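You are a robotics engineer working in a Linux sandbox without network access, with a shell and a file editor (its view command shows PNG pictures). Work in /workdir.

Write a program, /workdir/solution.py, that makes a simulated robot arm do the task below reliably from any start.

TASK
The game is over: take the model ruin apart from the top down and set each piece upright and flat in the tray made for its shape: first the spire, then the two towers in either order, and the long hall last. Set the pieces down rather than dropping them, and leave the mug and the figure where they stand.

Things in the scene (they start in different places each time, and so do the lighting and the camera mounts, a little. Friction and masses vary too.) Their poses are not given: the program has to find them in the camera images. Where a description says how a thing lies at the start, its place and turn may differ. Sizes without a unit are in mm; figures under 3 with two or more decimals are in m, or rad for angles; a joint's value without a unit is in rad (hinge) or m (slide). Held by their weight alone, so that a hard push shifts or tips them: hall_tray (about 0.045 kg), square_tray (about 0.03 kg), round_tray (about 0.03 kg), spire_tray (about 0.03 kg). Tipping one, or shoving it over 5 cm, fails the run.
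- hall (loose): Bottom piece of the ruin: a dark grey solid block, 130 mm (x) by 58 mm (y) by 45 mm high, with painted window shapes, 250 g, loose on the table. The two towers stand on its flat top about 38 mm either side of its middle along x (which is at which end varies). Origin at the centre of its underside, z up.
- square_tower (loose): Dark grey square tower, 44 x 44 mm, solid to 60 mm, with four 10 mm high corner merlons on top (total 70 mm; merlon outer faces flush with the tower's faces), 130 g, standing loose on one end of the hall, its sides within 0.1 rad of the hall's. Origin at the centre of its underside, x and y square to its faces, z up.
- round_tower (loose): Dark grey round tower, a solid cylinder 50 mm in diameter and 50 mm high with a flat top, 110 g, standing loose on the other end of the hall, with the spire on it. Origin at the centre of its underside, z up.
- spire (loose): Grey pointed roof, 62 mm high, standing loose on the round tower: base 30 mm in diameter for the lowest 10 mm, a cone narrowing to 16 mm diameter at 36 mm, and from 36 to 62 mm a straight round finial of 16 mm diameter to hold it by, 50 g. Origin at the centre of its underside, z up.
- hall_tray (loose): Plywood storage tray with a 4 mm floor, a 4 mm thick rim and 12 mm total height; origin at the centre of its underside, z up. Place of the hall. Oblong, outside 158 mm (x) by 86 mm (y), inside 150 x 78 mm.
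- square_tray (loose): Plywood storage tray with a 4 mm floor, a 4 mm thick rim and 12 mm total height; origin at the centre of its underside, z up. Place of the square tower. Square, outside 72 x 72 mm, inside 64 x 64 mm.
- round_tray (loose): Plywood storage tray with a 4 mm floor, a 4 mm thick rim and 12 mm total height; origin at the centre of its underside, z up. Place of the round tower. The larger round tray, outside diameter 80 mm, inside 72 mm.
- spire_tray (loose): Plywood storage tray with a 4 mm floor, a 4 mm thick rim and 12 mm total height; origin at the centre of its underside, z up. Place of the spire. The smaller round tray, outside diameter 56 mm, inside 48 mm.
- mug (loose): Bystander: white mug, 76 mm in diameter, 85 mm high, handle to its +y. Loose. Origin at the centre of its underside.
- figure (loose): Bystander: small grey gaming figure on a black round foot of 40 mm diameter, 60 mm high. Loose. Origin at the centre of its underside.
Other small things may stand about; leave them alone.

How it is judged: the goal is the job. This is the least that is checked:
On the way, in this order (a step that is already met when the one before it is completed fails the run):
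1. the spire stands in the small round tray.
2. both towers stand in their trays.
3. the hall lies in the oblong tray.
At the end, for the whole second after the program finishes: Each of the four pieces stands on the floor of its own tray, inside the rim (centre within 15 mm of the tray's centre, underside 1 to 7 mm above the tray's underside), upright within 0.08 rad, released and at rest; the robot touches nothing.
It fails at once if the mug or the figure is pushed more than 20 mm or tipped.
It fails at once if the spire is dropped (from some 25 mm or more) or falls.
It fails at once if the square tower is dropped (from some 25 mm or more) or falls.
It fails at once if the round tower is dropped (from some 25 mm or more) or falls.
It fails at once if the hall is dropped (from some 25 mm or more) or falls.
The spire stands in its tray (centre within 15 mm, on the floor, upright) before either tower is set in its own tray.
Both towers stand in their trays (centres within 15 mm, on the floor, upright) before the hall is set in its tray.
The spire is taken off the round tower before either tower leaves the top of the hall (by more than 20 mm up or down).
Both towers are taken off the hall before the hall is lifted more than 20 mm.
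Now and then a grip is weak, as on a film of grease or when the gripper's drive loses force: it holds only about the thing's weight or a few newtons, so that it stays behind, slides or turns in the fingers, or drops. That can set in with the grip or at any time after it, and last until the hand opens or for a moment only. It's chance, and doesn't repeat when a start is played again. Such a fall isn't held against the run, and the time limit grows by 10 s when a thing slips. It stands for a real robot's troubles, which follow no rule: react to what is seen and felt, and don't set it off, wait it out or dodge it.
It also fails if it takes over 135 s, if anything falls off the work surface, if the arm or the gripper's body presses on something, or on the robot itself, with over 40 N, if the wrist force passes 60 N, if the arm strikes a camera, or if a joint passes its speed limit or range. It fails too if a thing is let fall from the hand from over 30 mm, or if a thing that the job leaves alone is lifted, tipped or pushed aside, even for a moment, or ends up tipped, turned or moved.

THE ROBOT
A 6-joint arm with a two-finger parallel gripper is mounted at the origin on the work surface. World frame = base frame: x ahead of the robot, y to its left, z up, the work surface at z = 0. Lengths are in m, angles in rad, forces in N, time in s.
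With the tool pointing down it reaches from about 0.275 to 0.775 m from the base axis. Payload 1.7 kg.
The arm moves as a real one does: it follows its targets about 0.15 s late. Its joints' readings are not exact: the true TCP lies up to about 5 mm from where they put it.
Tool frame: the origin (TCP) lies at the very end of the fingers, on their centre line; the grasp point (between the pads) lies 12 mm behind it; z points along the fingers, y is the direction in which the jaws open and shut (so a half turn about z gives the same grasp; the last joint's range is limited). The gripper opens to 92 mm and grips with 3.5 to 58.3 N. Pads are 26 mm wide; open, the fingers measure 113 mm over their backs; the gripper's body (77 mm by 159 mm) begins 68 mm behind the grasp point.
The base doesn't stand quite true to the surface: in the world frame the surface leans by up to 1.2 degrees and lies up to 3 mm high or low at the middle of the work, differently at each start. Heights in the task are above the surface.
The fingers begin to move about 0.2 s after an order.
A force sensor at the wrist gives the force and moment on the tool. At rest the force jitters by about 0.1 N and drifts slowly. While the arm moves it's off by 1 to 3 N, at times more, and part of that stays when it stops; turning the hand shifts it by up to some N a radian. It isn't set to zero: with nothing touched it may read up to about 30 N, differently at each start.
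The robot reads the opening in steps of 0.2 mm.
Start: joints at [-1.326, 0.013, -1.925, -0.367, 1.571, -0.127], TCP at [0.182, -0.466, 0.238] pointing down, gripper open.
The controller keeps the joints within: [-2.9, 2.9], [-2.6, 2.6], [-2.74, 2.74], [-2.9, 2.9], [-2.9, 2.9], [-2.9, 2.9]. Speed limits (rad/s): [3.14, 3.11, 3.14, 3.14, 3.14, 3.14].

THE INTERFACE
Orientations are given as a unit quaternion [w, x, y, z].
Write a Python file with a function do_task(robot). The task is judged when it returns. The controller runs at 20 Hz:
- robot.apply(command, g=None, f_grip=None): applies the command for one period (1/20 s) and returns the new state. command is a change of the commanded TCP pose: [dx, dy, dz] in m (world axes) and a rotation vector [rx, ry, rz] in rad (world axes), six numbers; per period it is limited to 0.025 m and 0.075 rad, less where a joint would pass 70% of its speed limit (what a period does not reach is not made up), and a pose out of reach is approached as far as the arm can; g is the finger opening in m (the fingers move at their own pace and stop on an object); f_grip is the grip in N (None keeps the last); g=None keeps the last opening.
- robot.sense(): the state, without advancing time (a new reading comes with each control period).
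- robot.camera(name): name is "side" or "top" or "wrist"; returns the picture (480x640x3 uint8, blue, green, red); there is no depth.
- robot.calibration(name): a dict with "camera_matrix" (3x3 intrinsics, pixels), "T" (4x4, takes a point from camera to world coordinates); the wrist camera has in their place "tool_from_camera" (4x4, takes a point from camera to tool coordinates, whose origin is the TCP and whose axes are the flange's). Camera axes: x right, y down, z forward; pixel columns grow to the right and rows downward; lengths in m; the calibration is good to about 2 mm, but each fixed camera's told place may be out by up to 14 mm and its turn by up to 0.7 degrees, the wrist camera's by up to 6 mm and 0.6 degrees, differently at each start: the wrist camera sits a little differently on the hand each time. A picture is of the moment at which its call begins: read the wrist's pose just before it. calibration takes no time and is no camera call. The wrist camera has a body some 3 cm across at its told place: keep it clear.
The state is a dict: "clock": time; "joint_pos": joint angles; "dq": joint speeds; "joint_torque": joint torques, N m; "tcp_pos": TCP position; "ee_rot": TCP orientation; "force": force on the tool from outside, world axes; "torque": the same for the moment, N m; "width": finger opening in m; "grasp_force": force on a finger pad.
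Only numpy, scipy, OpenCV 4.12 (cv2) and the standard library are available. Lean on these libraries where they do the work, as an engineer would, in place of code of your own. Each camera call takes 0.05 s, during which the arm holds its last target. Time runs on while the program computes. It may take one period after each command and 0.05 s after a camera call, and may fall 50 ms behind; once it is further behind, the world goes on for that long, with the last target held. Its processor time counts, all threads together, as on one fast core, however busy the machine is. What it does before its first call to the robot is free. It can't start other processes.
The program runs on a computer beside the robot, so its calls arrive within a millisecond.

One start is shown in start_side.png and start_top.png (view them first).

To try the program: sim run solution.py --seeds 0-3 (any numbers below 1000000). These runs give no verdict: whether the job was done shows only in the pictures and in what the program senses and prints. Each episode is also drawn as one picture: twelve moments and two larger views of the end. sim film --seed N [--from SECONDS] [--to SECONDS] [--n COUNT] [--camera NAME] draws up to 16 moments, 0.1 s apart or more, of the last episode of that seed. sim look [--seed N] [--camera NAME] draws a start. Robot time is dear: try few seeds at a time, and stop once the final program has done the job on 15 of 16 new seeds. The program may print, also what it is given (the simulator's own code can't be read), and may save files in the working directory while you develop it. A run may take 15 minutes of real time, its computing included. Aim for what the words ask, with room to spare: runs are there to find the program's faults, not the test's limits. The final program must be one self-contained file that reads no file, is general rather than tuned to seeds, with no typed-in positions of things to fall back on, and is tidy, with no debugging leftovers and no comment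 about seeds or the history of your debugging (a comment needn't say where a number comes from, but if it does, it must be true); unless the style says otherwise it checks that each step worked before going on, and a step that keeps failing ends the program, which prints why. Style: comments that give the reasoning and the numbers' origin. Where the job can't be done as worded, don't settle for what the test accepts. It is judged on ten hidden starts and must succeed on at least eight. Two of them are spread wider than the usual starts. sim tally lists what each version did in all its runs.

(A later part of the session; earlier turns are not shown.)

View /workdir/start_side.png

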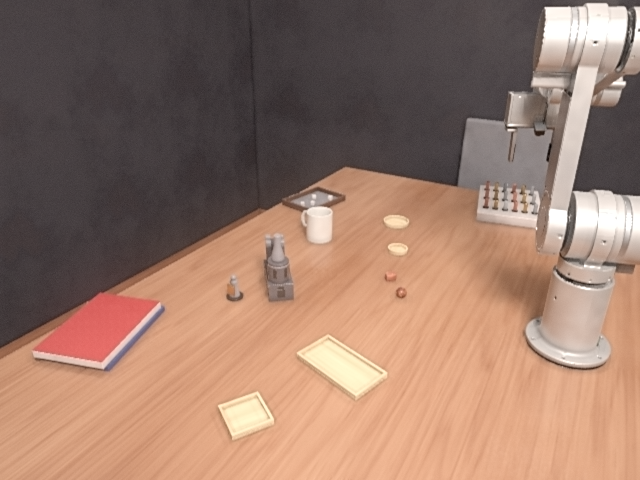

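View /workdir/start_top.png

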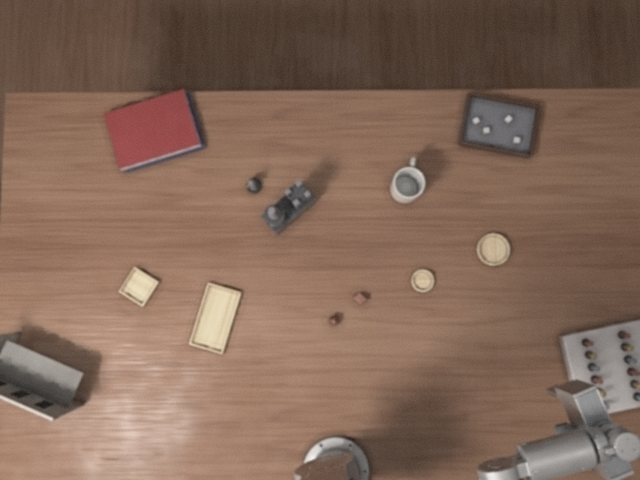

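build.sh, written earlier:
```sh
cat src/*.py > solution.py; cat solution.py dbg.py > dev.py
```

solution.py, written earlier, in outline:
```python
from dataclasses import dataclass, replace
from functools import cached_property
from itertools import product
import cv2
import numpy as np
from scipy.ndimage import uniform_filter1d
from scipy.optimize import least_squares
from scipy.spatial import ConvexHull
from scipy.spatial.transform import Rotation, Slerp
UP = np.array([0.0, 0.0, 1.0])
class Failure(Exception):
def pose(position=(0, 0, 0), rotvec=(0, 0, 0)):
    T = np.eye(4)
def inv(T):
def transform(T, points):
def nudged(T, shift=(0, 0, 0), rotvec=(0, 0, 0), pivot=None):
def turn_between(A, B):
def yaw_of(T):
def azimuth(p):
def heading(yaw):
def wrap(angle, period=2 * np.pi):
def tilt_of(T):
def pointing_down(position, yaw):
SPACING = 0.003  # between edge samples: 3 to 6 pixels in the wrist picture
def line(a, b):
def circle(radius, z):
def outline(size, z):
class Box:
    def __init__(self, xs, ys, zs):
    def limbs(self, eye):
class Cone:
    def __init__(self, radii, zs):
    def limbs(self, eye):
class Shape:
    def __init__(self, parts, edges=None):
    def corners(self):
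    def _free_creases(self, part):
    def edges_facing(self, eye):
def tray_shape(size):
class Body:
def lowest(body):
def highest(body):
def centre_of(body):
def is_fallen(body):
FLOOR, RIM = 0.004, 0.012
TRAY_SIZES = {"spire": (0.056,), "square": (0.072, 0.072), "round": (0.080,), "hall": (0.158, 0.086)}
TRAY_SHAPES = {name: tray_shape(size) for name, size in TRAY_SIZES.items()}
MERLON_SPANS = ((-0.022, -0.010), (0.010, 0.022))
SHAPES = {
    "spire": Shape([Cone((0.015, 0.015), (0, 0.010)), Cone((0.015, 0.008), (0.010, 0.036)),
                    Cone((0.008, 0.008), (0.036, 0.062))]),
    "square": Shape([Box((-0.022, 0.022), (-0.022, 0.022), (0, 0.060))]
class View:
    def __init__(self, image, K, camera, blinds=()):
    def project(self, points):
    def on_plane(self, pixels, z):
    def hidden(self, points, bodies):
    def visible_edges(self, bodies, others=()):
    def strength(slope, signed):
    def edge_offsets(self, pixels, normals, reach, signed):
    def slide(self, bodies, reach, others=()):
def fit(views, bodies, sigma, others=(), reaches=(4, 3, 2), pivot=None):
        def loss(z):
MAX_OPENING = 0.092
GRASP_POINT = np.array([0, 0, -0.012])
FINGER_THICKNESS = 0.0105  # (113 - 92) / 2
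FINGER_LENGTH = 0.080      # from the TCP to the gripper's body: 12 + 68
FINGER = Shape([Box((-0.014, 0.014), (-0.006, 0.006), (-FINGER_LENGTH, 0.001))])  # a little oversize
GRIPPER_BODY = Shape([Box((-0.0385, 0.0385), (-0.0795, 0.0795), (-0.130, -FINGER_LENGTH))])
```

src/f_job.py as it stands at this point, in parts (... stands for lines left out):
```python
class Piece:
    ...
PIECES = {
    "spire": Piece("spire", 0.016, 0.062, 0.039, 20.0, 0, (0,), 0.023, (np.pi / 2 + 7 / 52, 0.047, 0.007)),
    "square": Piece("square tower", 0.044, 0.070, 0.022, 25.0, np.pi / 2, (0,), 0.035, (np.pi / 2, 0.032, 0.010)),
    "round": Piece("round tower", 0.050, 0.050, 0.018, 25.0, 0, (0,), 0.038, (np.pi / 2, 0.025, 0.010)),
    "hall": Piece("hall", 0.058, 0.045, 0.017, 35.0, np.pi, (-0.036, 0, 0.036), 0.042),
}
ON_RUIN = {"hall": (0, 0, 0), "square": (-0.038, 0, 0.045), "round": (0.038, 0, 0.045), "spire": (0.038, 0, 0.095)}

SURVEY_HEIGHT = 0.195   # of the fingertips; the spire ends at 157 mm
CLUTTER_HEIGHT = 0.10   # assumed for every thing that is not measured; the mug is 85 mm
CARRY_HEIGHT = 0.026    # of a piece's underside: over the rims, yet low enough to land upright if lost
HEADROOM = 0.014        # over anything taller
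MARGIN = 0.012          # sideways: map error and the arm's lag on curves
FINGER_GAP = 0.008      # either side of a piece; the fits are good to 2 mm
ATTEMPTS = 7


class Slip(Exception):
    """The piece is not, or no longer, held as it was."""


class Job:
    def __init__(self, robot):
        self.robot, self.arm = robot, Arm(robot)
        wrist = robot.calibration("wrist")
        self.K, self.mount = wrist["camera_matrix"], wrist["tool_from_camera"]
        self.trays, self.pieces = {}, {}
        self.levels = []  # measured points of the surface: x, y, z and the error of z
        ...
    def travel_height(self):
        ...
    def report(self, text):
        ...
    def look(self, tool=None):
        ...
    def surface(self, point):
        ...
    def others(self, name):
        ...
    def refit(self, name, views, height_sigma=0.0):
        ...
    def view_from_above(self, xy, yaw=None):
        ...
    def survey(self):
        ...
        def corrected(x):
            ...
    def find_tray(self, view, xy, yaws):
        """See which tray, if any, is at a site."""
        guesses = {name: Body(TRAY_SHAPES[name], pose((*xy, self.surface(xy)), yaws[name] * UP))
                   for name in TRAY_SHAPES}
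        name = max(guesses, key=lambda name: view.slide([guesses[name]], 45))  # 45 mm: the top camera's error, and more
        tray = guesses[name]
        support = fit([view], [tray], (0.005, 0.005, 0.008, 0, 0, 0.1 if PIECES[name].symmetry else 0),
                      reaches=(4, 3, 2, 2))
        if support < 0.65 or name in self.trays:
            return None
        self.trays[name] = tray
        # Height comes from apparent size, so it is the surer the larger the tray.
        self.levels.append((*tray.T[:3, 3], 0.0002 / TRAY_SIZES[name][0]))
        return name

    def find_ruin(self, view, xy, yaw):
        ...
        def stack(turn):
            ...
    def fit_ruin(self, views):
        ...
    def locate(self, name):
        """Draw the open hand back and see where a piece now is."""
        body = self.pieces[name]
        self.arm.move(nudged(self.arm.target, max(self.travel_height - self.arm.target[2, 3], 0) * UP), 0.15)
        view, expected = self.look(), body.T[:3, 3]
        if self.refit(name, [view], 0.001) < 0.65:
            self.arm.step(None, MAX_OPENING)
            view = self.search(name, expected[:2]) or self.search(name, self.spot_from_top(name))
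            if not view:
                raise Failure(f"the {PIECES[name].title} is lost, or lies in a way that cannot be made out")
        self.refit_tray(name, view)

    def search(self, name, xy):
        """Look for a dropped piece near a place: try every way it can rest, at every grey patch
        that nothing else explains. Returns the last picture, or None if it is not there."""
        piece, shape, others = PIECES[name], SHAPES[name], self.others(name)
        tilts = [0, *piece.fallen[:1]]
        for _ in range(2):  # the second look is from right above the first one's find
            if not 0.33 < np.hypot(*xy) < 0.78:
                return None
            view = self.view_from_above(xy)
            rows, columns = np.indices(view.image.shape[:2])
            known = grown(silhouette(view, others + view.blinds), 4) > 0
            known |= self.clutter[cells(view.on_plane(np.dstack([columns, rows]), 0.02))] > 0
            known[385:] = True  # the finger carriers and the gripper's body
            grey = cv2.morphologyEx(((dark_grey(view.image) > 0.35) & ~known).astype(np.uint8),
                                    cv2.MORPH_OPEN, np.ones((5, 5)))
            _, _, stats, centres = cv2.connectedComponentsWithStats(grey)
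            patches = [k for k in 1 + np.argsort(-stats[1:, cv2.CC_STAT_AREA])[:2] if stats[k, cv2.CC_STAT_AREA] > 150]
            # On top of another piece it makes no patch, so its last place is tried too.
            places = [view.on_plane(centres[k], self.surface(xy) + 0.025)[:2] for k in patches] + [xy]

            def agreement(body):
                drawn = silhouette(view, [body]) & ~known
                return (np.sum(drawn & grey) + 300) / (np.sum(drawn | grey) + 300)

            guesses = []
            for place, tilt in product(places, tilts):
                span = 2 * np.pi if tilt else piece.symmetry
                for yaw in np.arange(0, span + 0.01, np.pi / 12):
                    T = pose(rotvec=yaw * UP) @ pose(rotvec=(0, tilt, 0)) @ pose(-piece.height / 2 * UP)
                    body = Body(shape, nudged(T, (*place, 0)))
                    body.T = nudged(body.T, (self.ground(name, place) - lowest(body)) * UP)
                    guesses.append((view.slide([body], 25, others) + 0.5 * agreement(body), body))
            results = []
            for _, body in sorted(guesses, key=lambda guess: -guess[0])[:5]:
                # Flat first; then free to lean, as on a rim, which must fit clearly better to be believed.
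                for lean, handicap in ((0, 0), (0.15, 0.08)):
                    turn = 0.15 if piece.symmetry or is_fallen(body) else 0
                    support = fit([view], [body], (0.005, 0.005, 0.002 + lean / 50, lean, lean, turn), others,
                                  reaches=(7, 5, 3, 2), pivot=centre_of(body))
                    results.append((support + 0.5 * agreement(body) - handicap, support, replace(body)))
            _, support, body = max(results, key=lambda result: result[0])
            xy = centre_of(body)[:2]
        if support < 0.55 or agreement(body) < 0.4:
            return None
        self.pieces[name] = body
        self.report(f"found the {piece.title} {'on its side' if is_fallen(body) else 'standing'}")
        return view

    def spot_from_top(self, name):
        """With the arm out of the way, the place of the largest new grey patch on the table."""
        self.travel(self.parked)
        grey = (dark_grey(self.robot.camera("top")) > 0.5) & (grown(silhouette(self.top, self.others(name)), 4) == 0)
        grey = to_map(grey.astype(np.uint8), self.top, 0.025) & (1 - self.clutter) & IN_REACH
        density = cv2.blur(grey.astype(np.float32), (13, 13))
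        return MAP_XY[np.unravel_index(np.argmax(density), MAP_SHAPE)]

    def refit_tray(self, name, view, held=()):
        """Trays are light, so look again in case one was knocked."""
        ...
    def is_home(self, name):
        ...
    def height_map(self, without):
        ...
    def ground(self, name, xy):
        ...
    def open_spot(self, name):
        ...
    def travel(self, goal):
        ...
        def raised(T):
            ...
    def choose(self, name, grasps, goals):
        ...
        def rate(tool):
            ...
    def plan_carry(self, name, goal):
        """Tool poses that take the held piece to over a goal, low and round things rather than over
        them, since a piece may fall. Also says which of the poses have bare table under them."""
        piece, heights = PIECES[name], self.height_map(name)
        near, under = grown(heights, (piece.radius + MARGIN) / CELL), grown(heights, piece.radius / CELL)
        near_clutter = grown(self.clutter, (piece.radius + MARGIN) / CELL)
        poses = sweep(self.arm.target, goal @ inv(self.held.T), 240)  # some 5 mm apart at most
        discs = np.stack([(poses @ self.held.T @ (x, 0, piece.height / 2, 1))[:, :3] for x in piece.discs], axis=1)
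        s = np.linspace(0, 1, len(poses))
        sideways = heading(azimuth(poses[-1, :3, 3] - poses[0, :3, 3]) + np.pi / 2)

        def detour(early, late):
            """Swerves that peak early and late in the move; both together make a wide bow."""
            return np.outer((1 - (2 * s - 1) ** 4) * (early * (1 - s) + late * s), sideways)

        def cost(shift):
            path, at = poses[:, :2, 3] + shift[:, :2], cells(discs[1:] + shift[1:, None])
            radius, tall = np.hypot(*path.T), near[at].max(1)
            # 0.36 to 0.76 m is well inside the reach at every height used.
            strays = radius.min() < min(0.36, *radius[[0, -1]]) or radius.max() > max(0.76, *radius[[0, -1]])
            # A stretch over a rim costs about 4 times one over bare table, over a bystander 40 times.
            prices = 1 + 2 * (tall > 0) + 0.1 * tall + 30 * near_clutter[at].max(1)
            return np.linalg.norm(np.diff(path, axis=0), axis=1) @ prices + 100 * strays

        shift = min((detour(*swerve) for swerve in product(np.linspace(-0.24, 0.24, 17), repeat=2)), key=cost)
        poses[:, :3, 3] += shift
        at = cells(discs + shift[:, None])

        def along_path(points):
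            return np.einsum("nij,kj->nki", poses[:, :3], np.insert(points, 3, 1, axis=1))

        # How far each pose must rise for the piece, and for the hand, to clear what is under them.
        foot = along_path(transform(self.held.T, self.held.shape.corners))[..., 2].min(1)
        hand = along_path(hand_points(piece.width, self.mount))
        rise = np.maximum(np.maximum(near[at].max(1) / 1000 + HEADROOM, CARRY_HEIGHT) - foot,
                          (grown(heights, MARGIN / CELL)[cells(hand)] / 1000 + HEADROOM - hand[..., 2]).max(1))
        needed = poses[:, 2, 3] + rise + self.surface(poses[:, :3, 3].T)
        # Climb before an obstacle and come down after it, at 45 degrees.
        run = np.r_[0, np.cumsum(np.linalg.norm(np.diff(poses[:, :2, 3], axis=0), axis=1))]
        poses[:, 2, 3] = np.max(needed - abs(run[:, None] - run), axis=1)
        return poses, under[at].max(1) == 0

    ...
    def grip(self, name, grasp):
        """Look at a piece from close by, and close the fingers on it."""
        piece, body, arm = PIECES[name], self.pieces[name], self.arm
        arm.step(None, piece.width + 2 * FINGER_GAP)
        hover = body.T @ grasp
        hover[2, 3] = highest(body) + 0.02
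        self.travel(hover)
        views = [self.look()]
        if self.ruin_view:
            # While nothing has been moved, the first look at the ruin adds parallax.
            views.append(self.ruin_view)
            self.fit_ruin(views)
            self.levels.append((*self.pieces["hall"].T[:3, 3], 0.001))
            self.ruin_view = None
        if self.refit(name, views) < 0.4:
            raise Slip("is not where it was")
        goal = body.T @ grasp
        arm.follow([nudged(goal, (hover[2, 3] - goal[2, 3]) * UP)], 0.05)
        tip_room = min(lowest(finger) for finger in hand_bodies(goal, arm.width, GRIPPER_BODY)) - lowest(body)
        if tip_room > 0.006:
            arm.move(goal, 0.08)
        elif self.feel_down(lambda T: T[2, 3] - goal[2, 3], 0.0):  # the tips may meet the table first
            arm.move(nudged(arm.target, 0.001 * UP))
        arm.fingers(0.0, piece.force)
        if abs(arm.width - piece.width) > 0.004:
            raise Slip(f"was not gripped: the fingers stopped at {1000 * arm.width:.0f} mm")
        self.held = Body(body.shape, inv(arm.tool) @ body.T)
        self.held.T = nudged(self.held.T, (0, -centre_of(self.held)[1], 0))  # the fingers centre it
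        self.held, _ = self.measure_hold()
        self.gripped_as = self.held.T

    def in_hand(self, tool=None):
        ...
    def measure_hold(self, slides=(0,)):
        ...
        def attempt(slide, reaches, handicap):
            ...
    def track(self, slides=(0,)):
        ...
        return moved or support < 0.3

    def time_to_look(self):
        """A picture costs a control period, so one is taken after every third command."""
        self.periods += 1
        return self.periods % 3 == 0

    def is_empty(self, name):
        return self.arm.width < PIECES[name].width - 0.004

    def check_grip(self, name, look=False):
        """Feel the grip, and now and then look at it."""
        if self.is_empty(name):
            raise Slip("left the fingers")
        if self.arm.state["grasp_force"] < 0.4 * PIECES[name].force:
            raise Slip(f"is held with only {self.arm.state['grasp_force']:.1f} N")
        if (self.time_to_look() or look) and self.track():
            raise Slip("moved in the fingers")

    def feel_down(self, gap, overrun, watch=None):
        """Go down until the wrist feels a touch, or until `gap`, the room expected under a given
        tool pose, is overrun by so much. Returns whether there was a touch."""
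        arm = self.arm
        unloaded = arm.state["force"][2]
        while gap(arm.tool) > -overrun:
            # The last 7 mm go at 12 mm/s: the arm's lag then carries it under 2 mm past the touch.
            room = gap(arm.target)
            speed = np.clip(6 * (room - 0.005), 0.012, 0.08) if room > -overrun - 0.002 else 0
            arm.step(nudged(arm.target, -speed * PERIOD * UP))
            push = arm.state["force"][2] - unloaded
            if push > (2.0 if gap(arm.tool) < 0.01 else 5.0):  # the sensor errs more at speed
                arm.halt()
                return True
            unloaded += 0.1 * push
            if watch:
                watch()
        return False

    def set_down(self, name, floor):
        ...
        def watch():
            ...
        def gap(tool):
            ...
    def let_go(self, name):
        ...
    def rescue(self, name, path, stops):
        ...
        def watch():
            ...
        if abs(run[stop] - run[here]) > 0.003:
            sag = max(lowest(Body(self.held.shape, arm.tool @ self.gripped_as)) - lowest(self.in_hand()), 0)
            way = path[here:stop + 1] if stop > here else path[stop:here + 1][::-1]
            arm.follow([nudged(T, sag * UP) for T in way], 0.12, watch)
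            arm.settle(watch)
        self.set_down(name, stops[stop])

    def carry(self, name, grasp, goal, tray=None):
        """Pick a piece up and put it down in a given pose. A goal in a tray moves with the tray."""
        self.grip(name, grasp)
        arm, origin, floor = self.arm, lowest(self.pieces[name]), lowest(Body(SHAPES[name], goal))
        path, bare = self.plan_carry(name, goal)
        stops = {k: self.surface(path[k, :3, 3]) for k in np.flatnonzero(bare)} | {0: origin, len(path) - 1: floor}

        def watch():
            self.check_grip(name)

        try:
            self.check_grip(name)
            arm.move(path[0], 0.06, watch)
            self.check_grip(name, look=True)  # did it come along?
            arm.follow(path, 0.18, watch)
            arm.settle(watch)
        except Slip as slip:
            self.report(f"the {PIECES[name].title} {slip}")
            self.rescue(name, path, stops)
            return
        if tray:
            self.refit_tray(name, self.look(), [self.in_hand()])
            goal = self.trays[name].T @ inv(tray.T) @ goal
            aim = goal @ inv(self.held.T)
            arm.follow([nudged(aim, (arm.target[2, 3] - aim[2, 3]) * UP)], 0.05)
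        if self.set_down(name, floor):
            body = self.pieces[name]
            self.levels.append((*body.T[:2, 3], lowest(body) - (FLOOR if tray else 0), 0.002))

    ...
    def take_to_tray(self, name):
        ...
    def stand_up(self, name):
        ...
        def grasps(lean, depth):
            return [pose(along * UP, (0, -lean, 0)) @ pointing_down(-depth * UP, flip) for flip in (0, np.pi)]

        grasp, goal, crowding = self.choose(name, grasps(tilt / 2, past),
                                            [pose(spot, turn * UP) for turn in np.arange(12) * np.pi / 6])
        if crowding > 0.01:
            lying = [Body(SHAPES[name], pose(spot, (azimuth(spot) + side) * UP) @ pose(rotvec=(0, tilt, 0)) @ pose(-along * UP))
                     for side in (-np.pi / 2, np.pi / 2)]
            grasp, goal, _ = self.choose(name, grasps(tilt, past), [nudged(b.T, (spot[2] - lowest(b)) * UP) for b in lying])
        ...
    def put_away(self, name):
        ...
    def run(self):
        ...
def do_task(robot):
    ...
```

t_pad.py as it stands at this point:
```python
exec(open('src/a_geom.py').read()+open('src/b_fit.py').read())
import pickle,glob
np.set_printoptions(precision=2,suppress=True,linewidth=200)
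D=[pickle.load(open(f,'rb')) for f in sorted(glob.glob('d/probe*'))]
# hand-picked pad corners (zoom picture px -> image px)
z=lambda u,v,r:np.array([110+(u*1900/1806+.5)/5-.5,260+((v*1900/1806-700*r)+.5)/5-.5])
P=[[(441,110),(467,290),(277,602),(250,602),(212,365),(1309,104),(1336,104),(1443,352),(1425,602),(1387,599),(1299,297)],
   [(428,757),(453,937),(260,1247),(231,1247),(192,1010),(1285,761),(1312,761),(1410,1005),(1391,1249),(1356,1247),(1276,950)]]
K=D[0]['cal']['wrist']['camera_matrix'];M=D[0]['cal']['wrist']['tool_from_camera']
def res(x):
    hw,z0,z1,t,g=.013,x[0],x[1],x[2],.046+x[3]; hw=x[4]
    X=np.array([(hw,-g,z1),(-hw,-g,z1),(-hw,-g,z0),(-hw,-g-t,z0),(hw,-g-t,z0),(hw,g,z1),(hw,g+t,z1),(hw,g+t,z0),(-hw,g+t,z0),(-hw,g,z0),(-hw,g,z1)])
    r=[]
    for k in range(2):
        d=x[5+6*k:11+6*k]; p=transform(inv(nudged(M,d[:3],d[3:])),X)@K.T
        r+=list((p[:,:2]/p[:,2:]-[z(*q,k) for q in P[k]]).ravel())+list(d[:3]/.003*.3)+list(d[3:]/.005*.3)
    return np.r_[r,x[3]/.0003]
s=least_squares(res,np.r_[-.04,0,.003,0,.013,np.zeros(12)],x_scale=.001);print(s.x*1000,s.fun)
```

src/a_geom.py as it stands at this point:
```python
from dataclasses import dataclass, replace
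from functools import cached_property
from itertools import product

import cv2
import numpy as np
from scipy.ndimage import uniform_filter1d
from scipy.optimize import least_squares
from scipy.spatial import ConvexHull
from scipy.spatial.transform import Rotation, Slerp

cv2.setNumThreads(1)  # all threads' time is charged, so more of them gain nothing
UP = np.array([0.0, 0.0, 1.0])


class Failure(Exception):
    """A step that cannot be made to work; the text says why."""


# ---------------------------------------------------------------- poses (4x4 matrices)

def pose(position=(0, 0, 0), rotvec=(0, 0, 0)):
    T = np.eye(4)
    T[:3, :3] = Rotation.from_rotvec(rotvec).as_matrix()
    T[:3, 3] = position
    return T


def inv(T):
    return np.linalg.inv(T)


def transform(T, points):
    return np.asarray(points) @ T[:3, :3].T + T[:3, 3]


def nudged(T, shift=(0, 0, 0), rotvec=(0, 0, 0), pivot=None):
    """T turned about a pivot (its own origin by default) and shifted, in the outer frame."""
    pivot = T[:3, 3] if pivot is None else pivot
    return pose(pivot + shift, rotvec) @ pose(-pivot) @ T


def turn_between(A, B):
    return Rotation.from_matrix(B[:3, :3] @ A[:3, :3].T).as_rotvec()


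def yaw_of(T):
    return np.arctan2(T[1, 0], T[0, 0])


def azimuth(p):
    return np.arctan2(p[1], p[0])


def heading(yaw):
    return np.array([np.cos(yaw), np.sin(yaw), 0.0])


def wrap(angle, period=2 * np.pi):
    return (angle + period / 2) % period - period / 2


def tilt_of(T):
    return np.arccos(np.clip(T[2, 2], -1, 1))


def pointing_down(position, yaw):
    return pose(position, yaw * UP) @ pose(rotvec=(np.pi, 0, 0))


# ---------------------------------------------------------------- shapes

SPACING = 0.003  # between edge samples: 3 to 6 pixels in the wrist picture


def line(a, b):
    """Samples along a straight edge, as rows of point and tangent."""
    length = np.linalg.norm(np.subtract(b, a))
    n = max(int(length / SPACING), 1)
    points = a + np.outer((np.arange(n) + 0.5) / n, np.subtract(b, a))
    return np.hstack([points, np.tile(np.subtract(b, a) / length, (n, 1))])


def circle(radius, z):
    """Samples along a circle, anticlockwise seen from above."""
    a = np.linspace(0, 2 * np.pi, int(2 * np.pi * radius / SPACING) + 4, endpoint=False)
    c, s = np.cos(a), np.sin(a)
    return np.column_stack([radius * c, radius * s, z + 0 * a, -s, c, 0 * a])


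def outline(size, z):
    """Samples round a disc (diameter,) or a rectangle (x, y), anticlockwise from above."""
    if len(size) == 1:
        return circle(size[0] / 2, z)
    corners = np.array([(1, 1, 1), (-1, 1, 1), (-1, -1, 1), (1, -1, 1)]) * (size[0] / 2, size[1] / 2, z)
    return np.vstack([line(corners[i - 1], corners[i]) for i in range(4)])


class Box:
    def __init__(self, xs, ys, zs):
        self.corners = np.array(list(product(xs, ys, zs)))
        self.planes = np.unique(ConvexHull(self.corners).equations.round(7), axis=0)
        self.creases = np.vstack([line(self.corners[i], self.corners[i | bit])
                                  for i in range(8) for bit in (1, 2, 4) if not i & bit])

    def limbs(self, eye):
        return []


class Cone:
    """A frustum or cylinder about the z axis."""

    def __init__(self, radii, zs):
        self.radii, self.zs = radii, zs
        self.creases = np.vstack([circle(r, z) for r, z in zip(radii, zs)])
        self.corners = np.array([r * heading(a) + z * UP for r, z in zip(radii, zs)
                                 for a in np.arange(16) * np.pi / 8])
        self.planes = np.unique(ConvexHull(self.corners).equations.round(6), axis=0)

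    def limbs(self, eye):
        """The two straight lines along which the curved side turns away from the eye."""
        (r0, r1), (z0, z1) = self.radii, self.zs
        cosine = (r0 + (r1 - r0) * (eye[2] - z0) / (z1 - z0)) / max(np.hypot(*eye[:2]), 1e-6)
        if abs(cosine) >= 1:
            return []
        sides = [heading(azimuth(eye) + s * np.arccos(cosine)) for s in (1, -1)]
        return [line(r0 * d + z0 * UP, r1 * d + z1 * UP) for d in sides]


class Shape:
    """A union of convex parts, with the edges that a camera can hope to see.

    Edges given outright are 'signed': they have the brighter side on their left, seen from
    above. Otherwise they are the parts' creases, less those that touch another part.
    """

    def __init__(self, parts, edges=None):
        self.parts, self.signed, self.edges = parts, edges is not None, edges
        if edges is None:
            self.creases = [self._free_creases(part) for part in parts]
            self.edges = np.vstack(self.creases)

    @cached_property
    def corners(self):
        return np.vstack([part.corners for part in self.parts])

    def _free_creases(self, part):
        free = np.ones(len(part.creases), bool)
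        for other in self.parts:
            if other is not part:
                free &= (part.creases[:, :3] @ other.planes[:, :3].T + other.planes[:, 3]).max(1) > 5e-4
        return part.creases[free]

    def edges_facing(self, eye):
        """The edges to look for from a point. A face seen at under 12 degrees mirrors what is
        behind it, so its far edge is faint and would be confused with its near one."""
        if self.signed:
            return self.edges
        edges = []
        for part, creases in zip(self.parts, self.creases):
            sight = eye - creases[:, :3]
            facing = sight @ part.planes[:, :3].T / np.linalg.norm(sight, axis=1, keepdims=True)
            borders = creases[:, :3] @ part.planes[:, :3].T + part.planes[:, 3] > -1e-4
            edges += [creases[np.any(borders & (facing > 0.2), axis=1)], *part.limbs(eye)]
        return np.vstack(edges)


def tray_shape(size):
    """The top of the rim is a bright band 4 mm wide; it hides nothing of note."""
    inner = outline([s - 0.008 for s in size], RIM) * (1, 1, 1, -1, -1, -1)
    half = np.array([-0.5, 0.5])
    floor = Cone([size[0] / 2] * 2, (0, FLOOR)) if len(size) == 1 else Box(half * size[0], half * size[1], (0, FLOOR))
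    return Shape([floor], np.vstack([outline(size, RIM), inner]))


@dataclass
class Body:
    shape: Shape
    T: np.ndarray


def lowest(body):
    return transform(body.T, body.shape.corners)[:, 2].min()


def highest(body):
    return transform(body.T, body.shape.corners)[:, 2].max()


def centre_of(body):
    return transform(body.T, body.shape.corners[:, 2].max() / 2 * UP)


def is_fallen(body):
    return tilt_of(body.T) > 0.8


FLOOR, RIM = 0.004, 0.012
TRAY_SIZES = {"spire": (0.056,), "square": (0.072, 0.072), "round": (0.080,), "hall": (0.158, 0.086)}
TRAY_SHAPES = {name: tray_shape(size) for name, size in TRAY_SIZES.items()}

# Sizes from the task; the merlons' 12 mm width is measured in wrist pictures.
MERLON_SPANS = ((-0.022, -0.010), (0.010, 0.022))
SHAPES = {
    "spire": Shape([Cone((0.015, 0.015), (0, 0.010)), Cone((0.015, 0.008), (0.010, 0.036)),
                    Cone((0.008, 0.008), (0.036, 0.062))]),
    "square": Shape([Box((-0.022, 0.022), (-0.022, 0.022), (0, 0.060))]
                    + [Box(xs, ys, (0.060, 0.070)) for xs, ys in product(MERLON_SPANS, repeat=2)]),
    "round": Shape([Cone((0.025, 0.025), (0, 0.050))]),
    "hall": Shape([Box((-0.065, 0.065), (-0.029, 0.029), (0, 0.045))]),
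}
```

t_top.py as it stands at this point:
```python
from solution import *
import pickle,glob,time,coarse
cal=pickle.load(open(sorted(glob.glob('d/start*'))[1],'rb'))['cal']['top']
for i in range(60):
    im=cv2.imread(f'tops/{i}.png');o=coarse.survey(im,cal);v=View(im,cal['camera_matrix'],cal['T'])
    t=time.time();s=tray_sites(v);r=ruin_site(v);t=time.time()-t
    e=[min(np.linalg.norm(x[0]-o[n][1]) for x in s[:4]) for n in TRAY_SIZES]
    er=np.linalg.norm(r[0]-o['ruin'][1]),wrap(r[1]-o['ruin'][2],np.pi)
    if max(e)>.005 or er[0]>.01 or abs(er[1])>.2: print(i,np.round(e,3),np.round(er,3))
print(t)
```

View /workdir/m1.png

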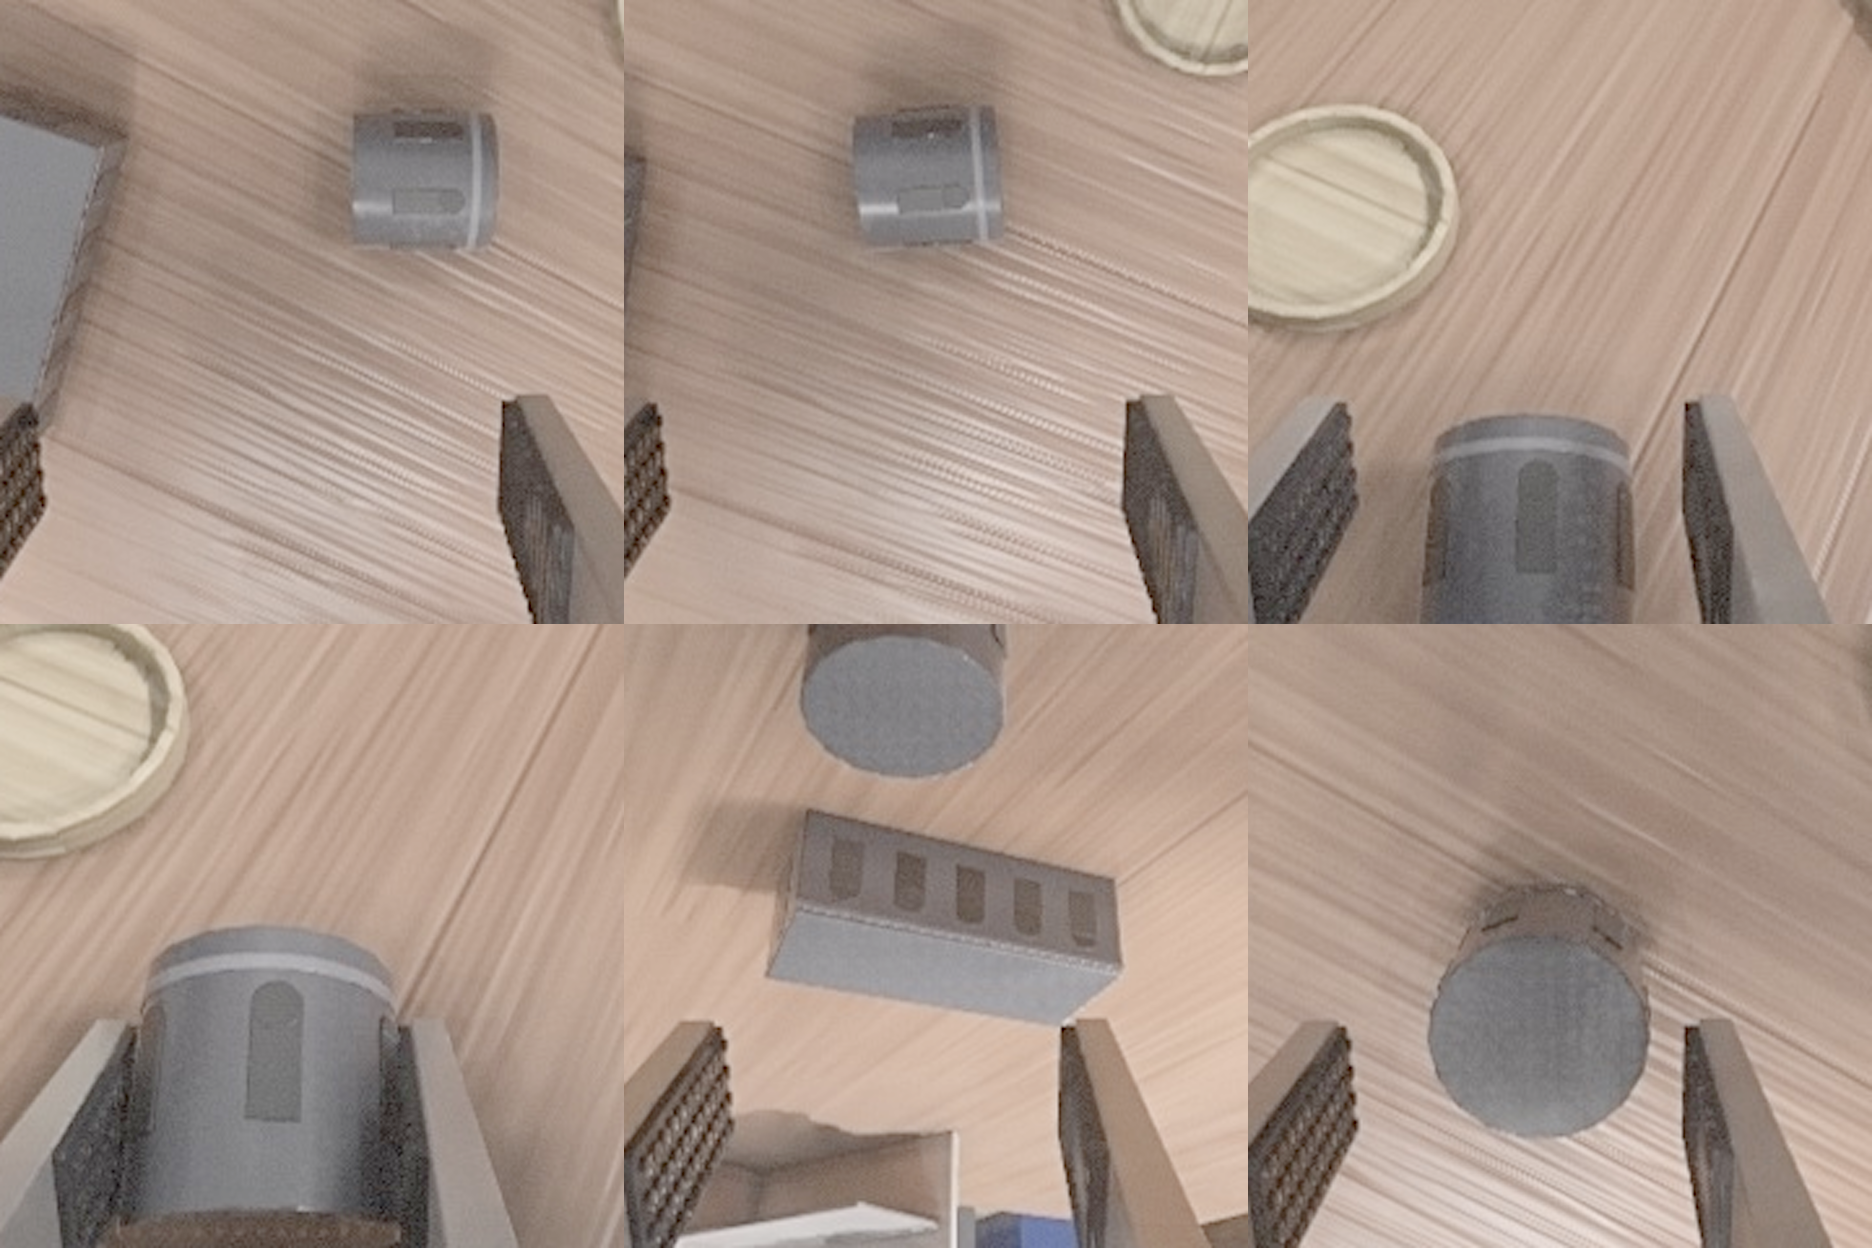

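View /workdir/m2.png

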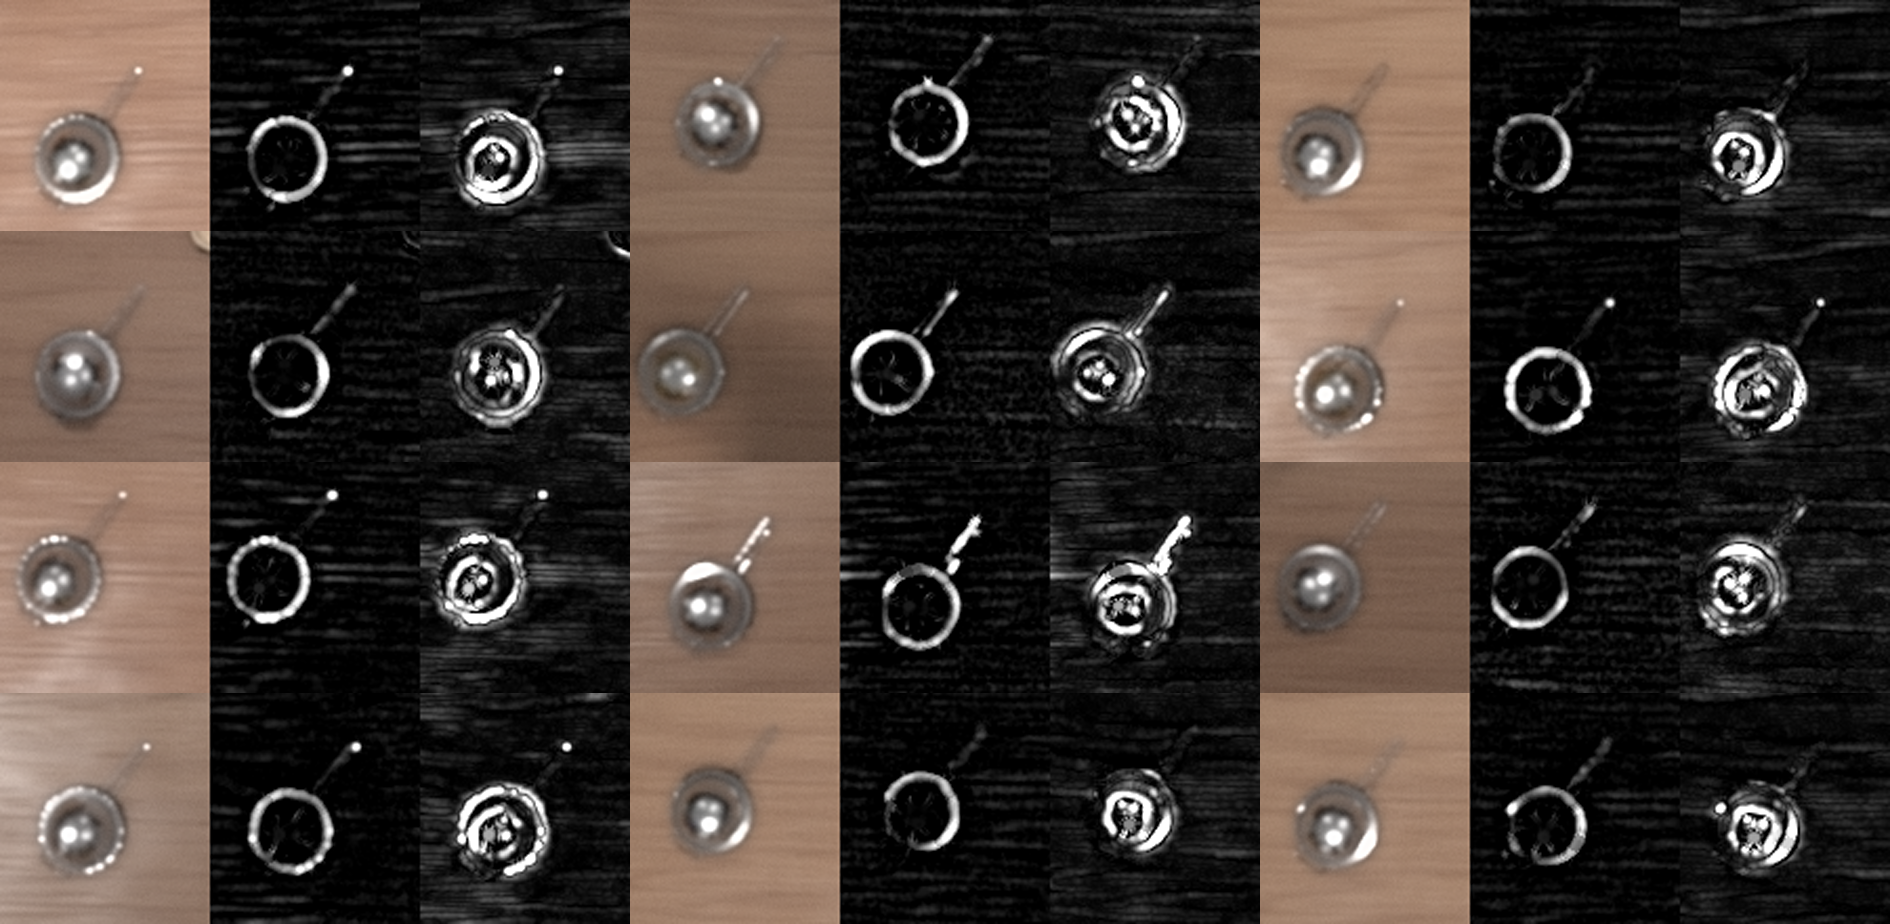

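```bash
cd /workdir; python3 - <<'E'
p='src/f_job.py';s=open(p).read()
def between(a,b,new):
    global s
    i=s.index(a);j=s.index(b,i);s=s[:i]+new+s[j:]
between("    def search(","    def spot_from_top",'''    def search(self, name, xy):
        """Look for a dropped piece near a place. Returns the last picture, or None if it is not there."""
        for _ in range(2):  # the second look is from right above what the first one found
            if not 0.33 < np.hypot(*xy) < 0.78:
                return None
            view = self.view_from_above(xy)
            body, support, agreement = self.best_resting_pose(name, view, xy)
            xy = centre_of(body)[:2]
        if support < 0.5 or agreement < 0.4:
            return None
        self.pieces[name] = top_end_first(view, body) if name == "round" and is_fallen(body) else body
        self.report(f"found the {PIECES[name].title} {'on its side' if is_fallen(body) else 'standing'}")
        return view

    def best_resting_pose(self, name, view, xy):
        """Try every way a piece can rest, at the grey patches that nothing else explains.
        Returns the best, the share of its edges found and how well it covers its patch."""
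        piece, others = PIECES[name], self.others(name)
        pixels = np.dstack(np.indices(view.image.shape[:2])[::-1])
        known = grown(silhouette(view, others + view.blinds), 4) > 0
        for z in (0.02, 0.05, 0.085):
            known |= self.clutter[cells(view.on_plane(pixels, z))] > 0
        known[385:] = True  # the rows of the finger carriers and the gripper's body
        grey = cv2.morphologyEx(((dark_grey(view.image) > 0.35) & ~known).astype(np.uint8), cv2.MORPH_OPEN, np.ones((5, 5)))
        _, labels, stats, centres = cv2.connectedComponentsWithStats(grey)
        areas = np.r_[0, stats[1:, cv2.CC_STAT_AREA]]
        # The spire covers some 700 pixels. On top of another piece it makes no patch, so the
        # piece's last place is tried too.
        places = [view.on_plane(centres[k], self.surface(xy) + 0.025)[:2] for k in np.argsort(-areas)[:2] if areas[k] > 150]

        def agreement(body):
            """Overlap over union with the patches it touches; about 0.6 where that cannot be seen."""
            covered = labels[(silhouette(view, [body]) > 0) & ~known]
            overlap = np.count_nonzero(covered)
            return (overlap + 120) / (len(covered) + areas[np.unique(covered)].sum() - overlap + 200)

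        guesses = []
        for place, tilt in product([*places, xy], [0, *piece.fallen[:1]]):
            for yaw in np.arange(0, (2 * np.pi if tilt else piece.symmetry) + 0.01, np.pi / 12):
                T = pose((*place, 0), yaw * UP) @ pose(rotvec=(0, tilt, 0)) @ pose(-piece.height / 2 * UP)
                body = rested(Body(SHAPES[name], T), self.ground(name, place))
                guesses.append((view.slide([body], 25, others) + 0.5 * agreement(body), body))
        results = []
        for _, body in sorted(guesses, key=lambda guess: -guess[0])[:5]:
            turn = 0.15 if piece.symmetry or is_fallen(body) else 0
            # Flat first; then free to lean, as on a rim, which must fit clearly better to be believed.
            for rise, lean, handicap in ((0.002, 0, 0), (0.005, 0.15, 0.08)):
                support = fit([view], [body], (0.005, 0.005, rise, lean, lean, turn), others,
                              reaches=(7, 5, 3, 2), pivot=centre_of(body))
                results.append((support + 0.5 * agreement(body) - handicap, replace(body), support, agreement(body)))
        return max(results, key=lambda result: result[0])[1:]

''')
s=s.replace('''class Job:''','''def top_end_first(view, tower):
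    """The fallen round tower's pose with the ends told apart. Their shape is the same, but the
    wrist pictures show a pale band 3 mm wide painted round it, 43.5 mm over its foot."""
    def band_contrast(body):
        def brightness(z):
            ring = circle(0.025, z)[:, :3]
            upper = transform(body.T, ring[ring[:, :2] @ body.T[2, :2] > 0.017])
            return cv2.remap(view.channels, view.project(upper)[None].astype(np.float32), None, cv2.INTER_LINEAR)[0, :, 0]

        return max(np.median(brightness(z) - np.maximum(brightness(z - 0.003), brightness(z + 0.003)))
                   for z in (0.0425, 0.0435, 0.0445))

    return max(tower, replace(tower, T=tower.T @ pose(0.050 * UP, (np.pi, 0, 0))), key=band_contrast)


class Job:''')
between("    def is_empty(","        if self.arm.state[\"grasp_force\"]",'''    def fingers_closed_in(self, name):
        return self.arm.width < PIECES[name].width - 0.004

    def check_grip(self, name, look=False):
        """Feel the grip, and now and then look at it."""
        if self.fingers_closed_in(name):
            raise Slip("is leaving the fingers")
''')
between("    def feel_down(","    def carry(",'''    def feel_down(self, room, limit, watch=None):
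        """Go down until the wrist feels a touch or the TCP reaches the height `limit`. `room` gives
        the gap expected under a tool pose. Returns whether there was a touch."""
        arm = self.arm
        unloaded = arm.state["force"][2]
        while arm.target[2, 3] > limit - 0.002:  # the arm trails by that much
            # The last 7 mm go at 12 mm/s: the arm's lag then carries it under 2 mm past the touch.
            speed = np.clip(6 * (room(arm.target) - 0.005), 0.012, 0.08)
            arm.step(nudged(arm.target, -speed * PERIOD * UP))
            push = arm.state["force"][2] - unloaded
            if push > (2.0 if room(arm.tool) < 0.01 else 5.0):  # the sensor errs more at speed
                arm.halt()
                return True
            unloaded += 0.1 * push
            if watch:
                watch()
        return False

    def set_down(self, name, floor):
        """Lower the held piece onto something at about this height, and let go.

        Under a weak grip the touch is not felt, as the piece slides up the pads. The hand then goes
        on to where the piece must be down even if it never slid, so it is never let go in the air.
        """
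        def watch():
            if self.arm.width < EMPTY_WIDTH:
                raise Slip("fell out")
            if self.time_to_look():
                self.track()

        def unslid_gap(tool):
            return lowest(Body(SHAPES[name], tool @ self.gripped_as)) - floor

        touched = self.feel_down(lambda tool: min(lowest(self.in_hand(tool)) - floor, unslid_gap(tool)),
                                 self.arm.target[2, 3] - unslid_gap(self.arm.target) - 0.007, watch)
        self.report(f"DEBUG landed {touched} {1000 * (lowest(self.in_hand()) - floor):.1f}")
        self.let_go(name)
        return touched

    def let_go(self, name):
        """Open the fingers, and note where the piece should now be resting."""
        if self.held:
            body, self.held = self.in_hand(), None
            if tilt_of(body.T) < 0.4:  # it rocks back onto its foot
                body.T = pose(body.T[:3, 3], yaw_of(body.T) * UP)
            ground = self.ground(name, centre_of(body)[:2])
            self.pieces[name] = body if abs(lowest(body) - ground) < 0.007 else rested(body, ground)
        if self.arm.width > EMPTY_WIDTH:  # empty fingers stay shut until they are clear of the fallen piece
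            self.arm.fingers(min(max(self.arm.width, PIECES[name].width) + 2 * FINGER_GAP, MAX_OPENING))

    def rescue(self, name, path, stops):
        """The grip has weakened on a path: put the piece down at the nearest of the stops (index
        on the path: height of the ground there), or on the spot if it is already coming down."""
        arm = self.arm

        def ground_below():
            return self.ground(name, centre_of(self.in_hand())[:2])

        def watch():
            if self.time_to_look():
                self.track()
            if self.fingers_closed_in(name) or lowest(self.in_hand()) < ground_below() + 0.003:
                raise Slip

        run = np.r_[0, np.cumsum(np.linalg.norm(np.diff(path[:, :3, 3], axis=0), axis=1))]
        here = np.argmin(np.linalg.norm(path[:, :3, 3] - arm.target[:3, 3], axis=1))
        stop = min(stops, key=lambda k: abs(run[k] - run[here]) + path[k, 2, 3] - stops[k])
        floor = stops[stop]
        self.track(np.arange(0, 0.035, 0.008))
        if abs(run[stop] - run[here]) > 0.003:
            sag = max(lowest(Body(SHAPES[name], arm.tool @ self.gripped_as)) - lowest(self.in_hand()), 0)
            way = path[here:stop + 1] if stop > here else path[stop:here + 1][::-1]
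            try:
                watch()
                arm.follow([nudged(T, sag * UP) for T in way], 0.12, watch)
            except Slip:
                floor = None
        arm.settle()
        if self.fingers_closed_in(name):
            arm.fingers(0.0)  # either they shut, or they still pinch a corner
        if arm.width < EMPTY_WIDTH:
            raise Slip("fell out")
        self.set_down(name, ground_below() if floor is None else floor)

''')
s=s.replace("elif self.feel_down(lambda T: T[2, 3] - goal[2, 3], 0.0):","elif self.feel_down(lambda T: T[2, 3] - goal[2, 3], goal[2, 3] + 0.002):")
s=s.replace("ATTEMPTS = 7","EMPTY_WIDTH = 0.005     # fingers closer than this hold nothing\nATTEMPTS = 7            # per piece; raising a fallen one takes up to two of them")
s=s.replace("[nudged(b.T, (spot[2] - lowest(b)) * UP) for b in lying]","[rested(body, spot[2]).T for body in lying]")
s=s.replace("if support < 0.65 or name in self.trays","if support < 0.55 or name in self.trays")
s=s.replace("""        near_clutter = grown(self.clutter, (piece.radius + MARGIN) / CELL)
""","""        # 1 where the piece would pass over clutter, fading out 60 mm further off: handles may be unseen.
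        clear_by = cv2.distanceTransform(1 - self.clutter, cv2.DIST_L2, 5) * CELL - piece.radius - MARGIN
        near_clutter = np.clip(1 - clear_by / 0.06, 0, 1) ** 4
""")
s=s.replace("""        view, expected = self.look(), body.T[:3, 3]
        if self.refit(name, [view], 0.001) < 0.65:
            self.arm.step(None, MAX_OPENING)
""","""        if self.arm.width < EMPTY_WIDTH:
            self.arm.fingers(MAX_OPENING)
        view, expected = self.look(), centre_of(body)
        if self.refit(name, [view], 0.001) < 0.6:
            self.arm.fingers(MAX_OPENING)
""")
open(p,'w').write(s)
p='src/a_geom.py';s=open(p).read()
s=s.replace('''def centre_of''','''def rested(body, z):
    """The body moved up or down until it rests at a height."""
    return replace(body, T=nudged(body.T, (z - lowest(body)) * UP))


def centre_of''')
open(p,'w').write(s)
E
sh build.sh; for s in $(seq 60 159); do p=$(sim look --seed $s --camera top | awk '{print $2}'); mv $p tops/$s.png; done
cat > t_top.py <<'E'
from solution import *
import pickle,glob,time
np.set_printoptions(precision=2,suppress=True,linewidth=200)
cal=pickle.load(open(sorted(glob.glob('d/start*'))[1],'rb'))['cal']['top']
import solution
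bt=solution.best_turns;keep=[]
def b2(*a): r=bt(*a);keep.append(r[0]);return r
solution.best_turns=b2
R=[];tiles=[]
for i in range(160):
    im=cv2.imread(f'tops/{i}.png');v=View(im,cal['camera_matrix'],cal['T']);keep.clear()
    s=tray_sites(v);r=ruin_site(v)
    ts=[np.max(keep[:4],0)[cells(x[0])] for x in s]
    sc=keep[4]*IN_REACH;second=(sc*(np.linalg.norm(MAP_XY-r[0],axis=-1)>.1)).max()
    P=np.array([x[0] for x in s[:4]]+[r[0]])
    R.append([i,min(ts[:4]),ts[4],ts[4]/ts[3],sc.max(),second,second/sc.max(),np.hypot(*P.T).min(),np.hypot(*P.T).max(),abs(np.arctan2(P[:,1],P[:,0])).max()])
R=np.array(R);print(R.min(0),R.max(0),sep='\n')
for c in(3,6,8,9): print(R[np.argsort(-R[:,c])[:4]])
# band test
L=pickle.load(open('d/run_19856906.pk','rb'));K=L['cal']['wrist']['camera_matrix']
for t,r,B,idx,cam,bl in L['fits']:
    if 55<t<61 and r>.8 and B[0][0]=='round' and tilt_of(B[0][1])>1:
        v=View(cv2.imdecode(L['pics'][idx[0]][2],1),K,cam);b=Body(SHAPES['round'],B[0][1]);print(t,r,b.T[:3,2],top_end_first(v,b).T[:3,2],cam[:3,0])
E
python3 t_top.py
```

```text
[0.   1.8  1.24 0.31 0.83 0.43 0.46 0.41 0.59 0.5 ]
[159.     4.37   2.45   0.79   0.98   0.79   0.94   0.59   0.74   0.89]
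[[ 37.     1.8    1.42   0.79   0.97   0.63   0.65   0.49   0.7    0.66]
 [ 42.     3.32   2.34   0.71   0.91   0.46   0.51   0.42   0.74   0.79]
 [102.     2.65   1.55   0.59   0.87   0.57   0.66   0.52   0.66   0.73]
 [ 77.     4.31   2.45   0.57   0.98   0.58   0.6    0.43   0.63   0.73]]
[[100.     3.87   1.68   0.44   0.84   0.79   0.94   0.45   0.67   0.63]
 [ 57.     3.77   1.35   0.36   0.89   0.78   0.87   0.54   0.67   0.82]
 [ 83.     3.77   1.29   0.34   0.91   0.79   0.87   0.45   0.61   0.68]
 [ 43.     3.79   1.75   0.46   0.9    0.78   0.87   0.45   0.67   0.79]]
[[87.    4.2   1.7   0.4   0.92  0.77  0.83  0.48  0.74  0.75]
 [42.    3.32  2.34  0.71  0.91  0.46  0.51  0.42  0.74  0.79]
 [80.    3.93  1.67  0.42  0.93  0.43  0.46  0.46  0.74  0.58]
 [66.    3.83  1.49  0.39  0.91  0.74  0.8   0.56  0.73  0.66]]
[[ 67.     3.84   1.58   0.41   0.92   0.69   0.75   0.56   0.71   0.89]
 [117.     3.61   1.44   0.4    0.94   0.6    0.64   0.44   0.64   0.88]
 [125.     4.15   1.52   0.37   0.95   0.66   0.69   0.51   0.66   0.86]
 [ 16.     4.24   1.74   0.41   0.95   0.56   0.59   0.5    0.66   0.86]]
57.975 0.875 [ 0.45 -0.89  0.  ] [ 0.45 -0.89  0.  ] [ 0.46 -0.89 -0.  ]
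57.975 0.8641975308641975 [ 0.45 -0.89 -0.03] [ 0.45 -0.89 -0.03] [ 0.46 -0.89 -0.  ]
57.975 0.875 [-0.45  0.89  0.  ] [ 0.45 -0.89 -0.  ] [ 0.46 -0.89 -0.  ]
57.975 0.8625 [-0.45  0.89  0.02] [ 0.45 -0.89 -0.02] [ 0.46 -0.89 -0.  ]
60.0917 0.8625 [ 0.45 -0.89  0.  ] [ 0.45 -0.89  0.  ] [ 0.38 -0.93 -0.  ]
60.0917 0.85 [ 0.45 -0.89 -0.  ] [ 0.45 -0.89 -0.  ] [ 0.38 -0.93 -0.  ]
60.0917 0.875 [-0.45  0.89  0.  ] [ 0.45 -0.89 -0.  ] [ 0.38 -0.93 -0.  ]
60.0917 0.8481012658227848 [-0.45  0.89  0.  ] [ 0.45 -0.89 -0.  ] [ 0.38 -0.93 -0.  ]
60.0917 0.875 [-0.45  0.89  0.  ] [ 0.45 -0.89 -0.  ] [ 0.38 -0.93 -0.  ]
60.0917 0.8481012658227848 [-0.45  0.89  0.  ] [ 0.45 -0.89 -0.  ] [ 0.38 -0.93 -0.  ]
60.0917 0.85 [ 0.45 -0.89  0.  ] [ 0.45 -0.89  0.  ] [ 0.38 -0.93 -0.  ]
60.0917 0.8625 [ 0.45 -0.89 -0.  ] [ 0.45 -0.89 -0.  ] [ 0.38 -0.93 -0.  ]
```

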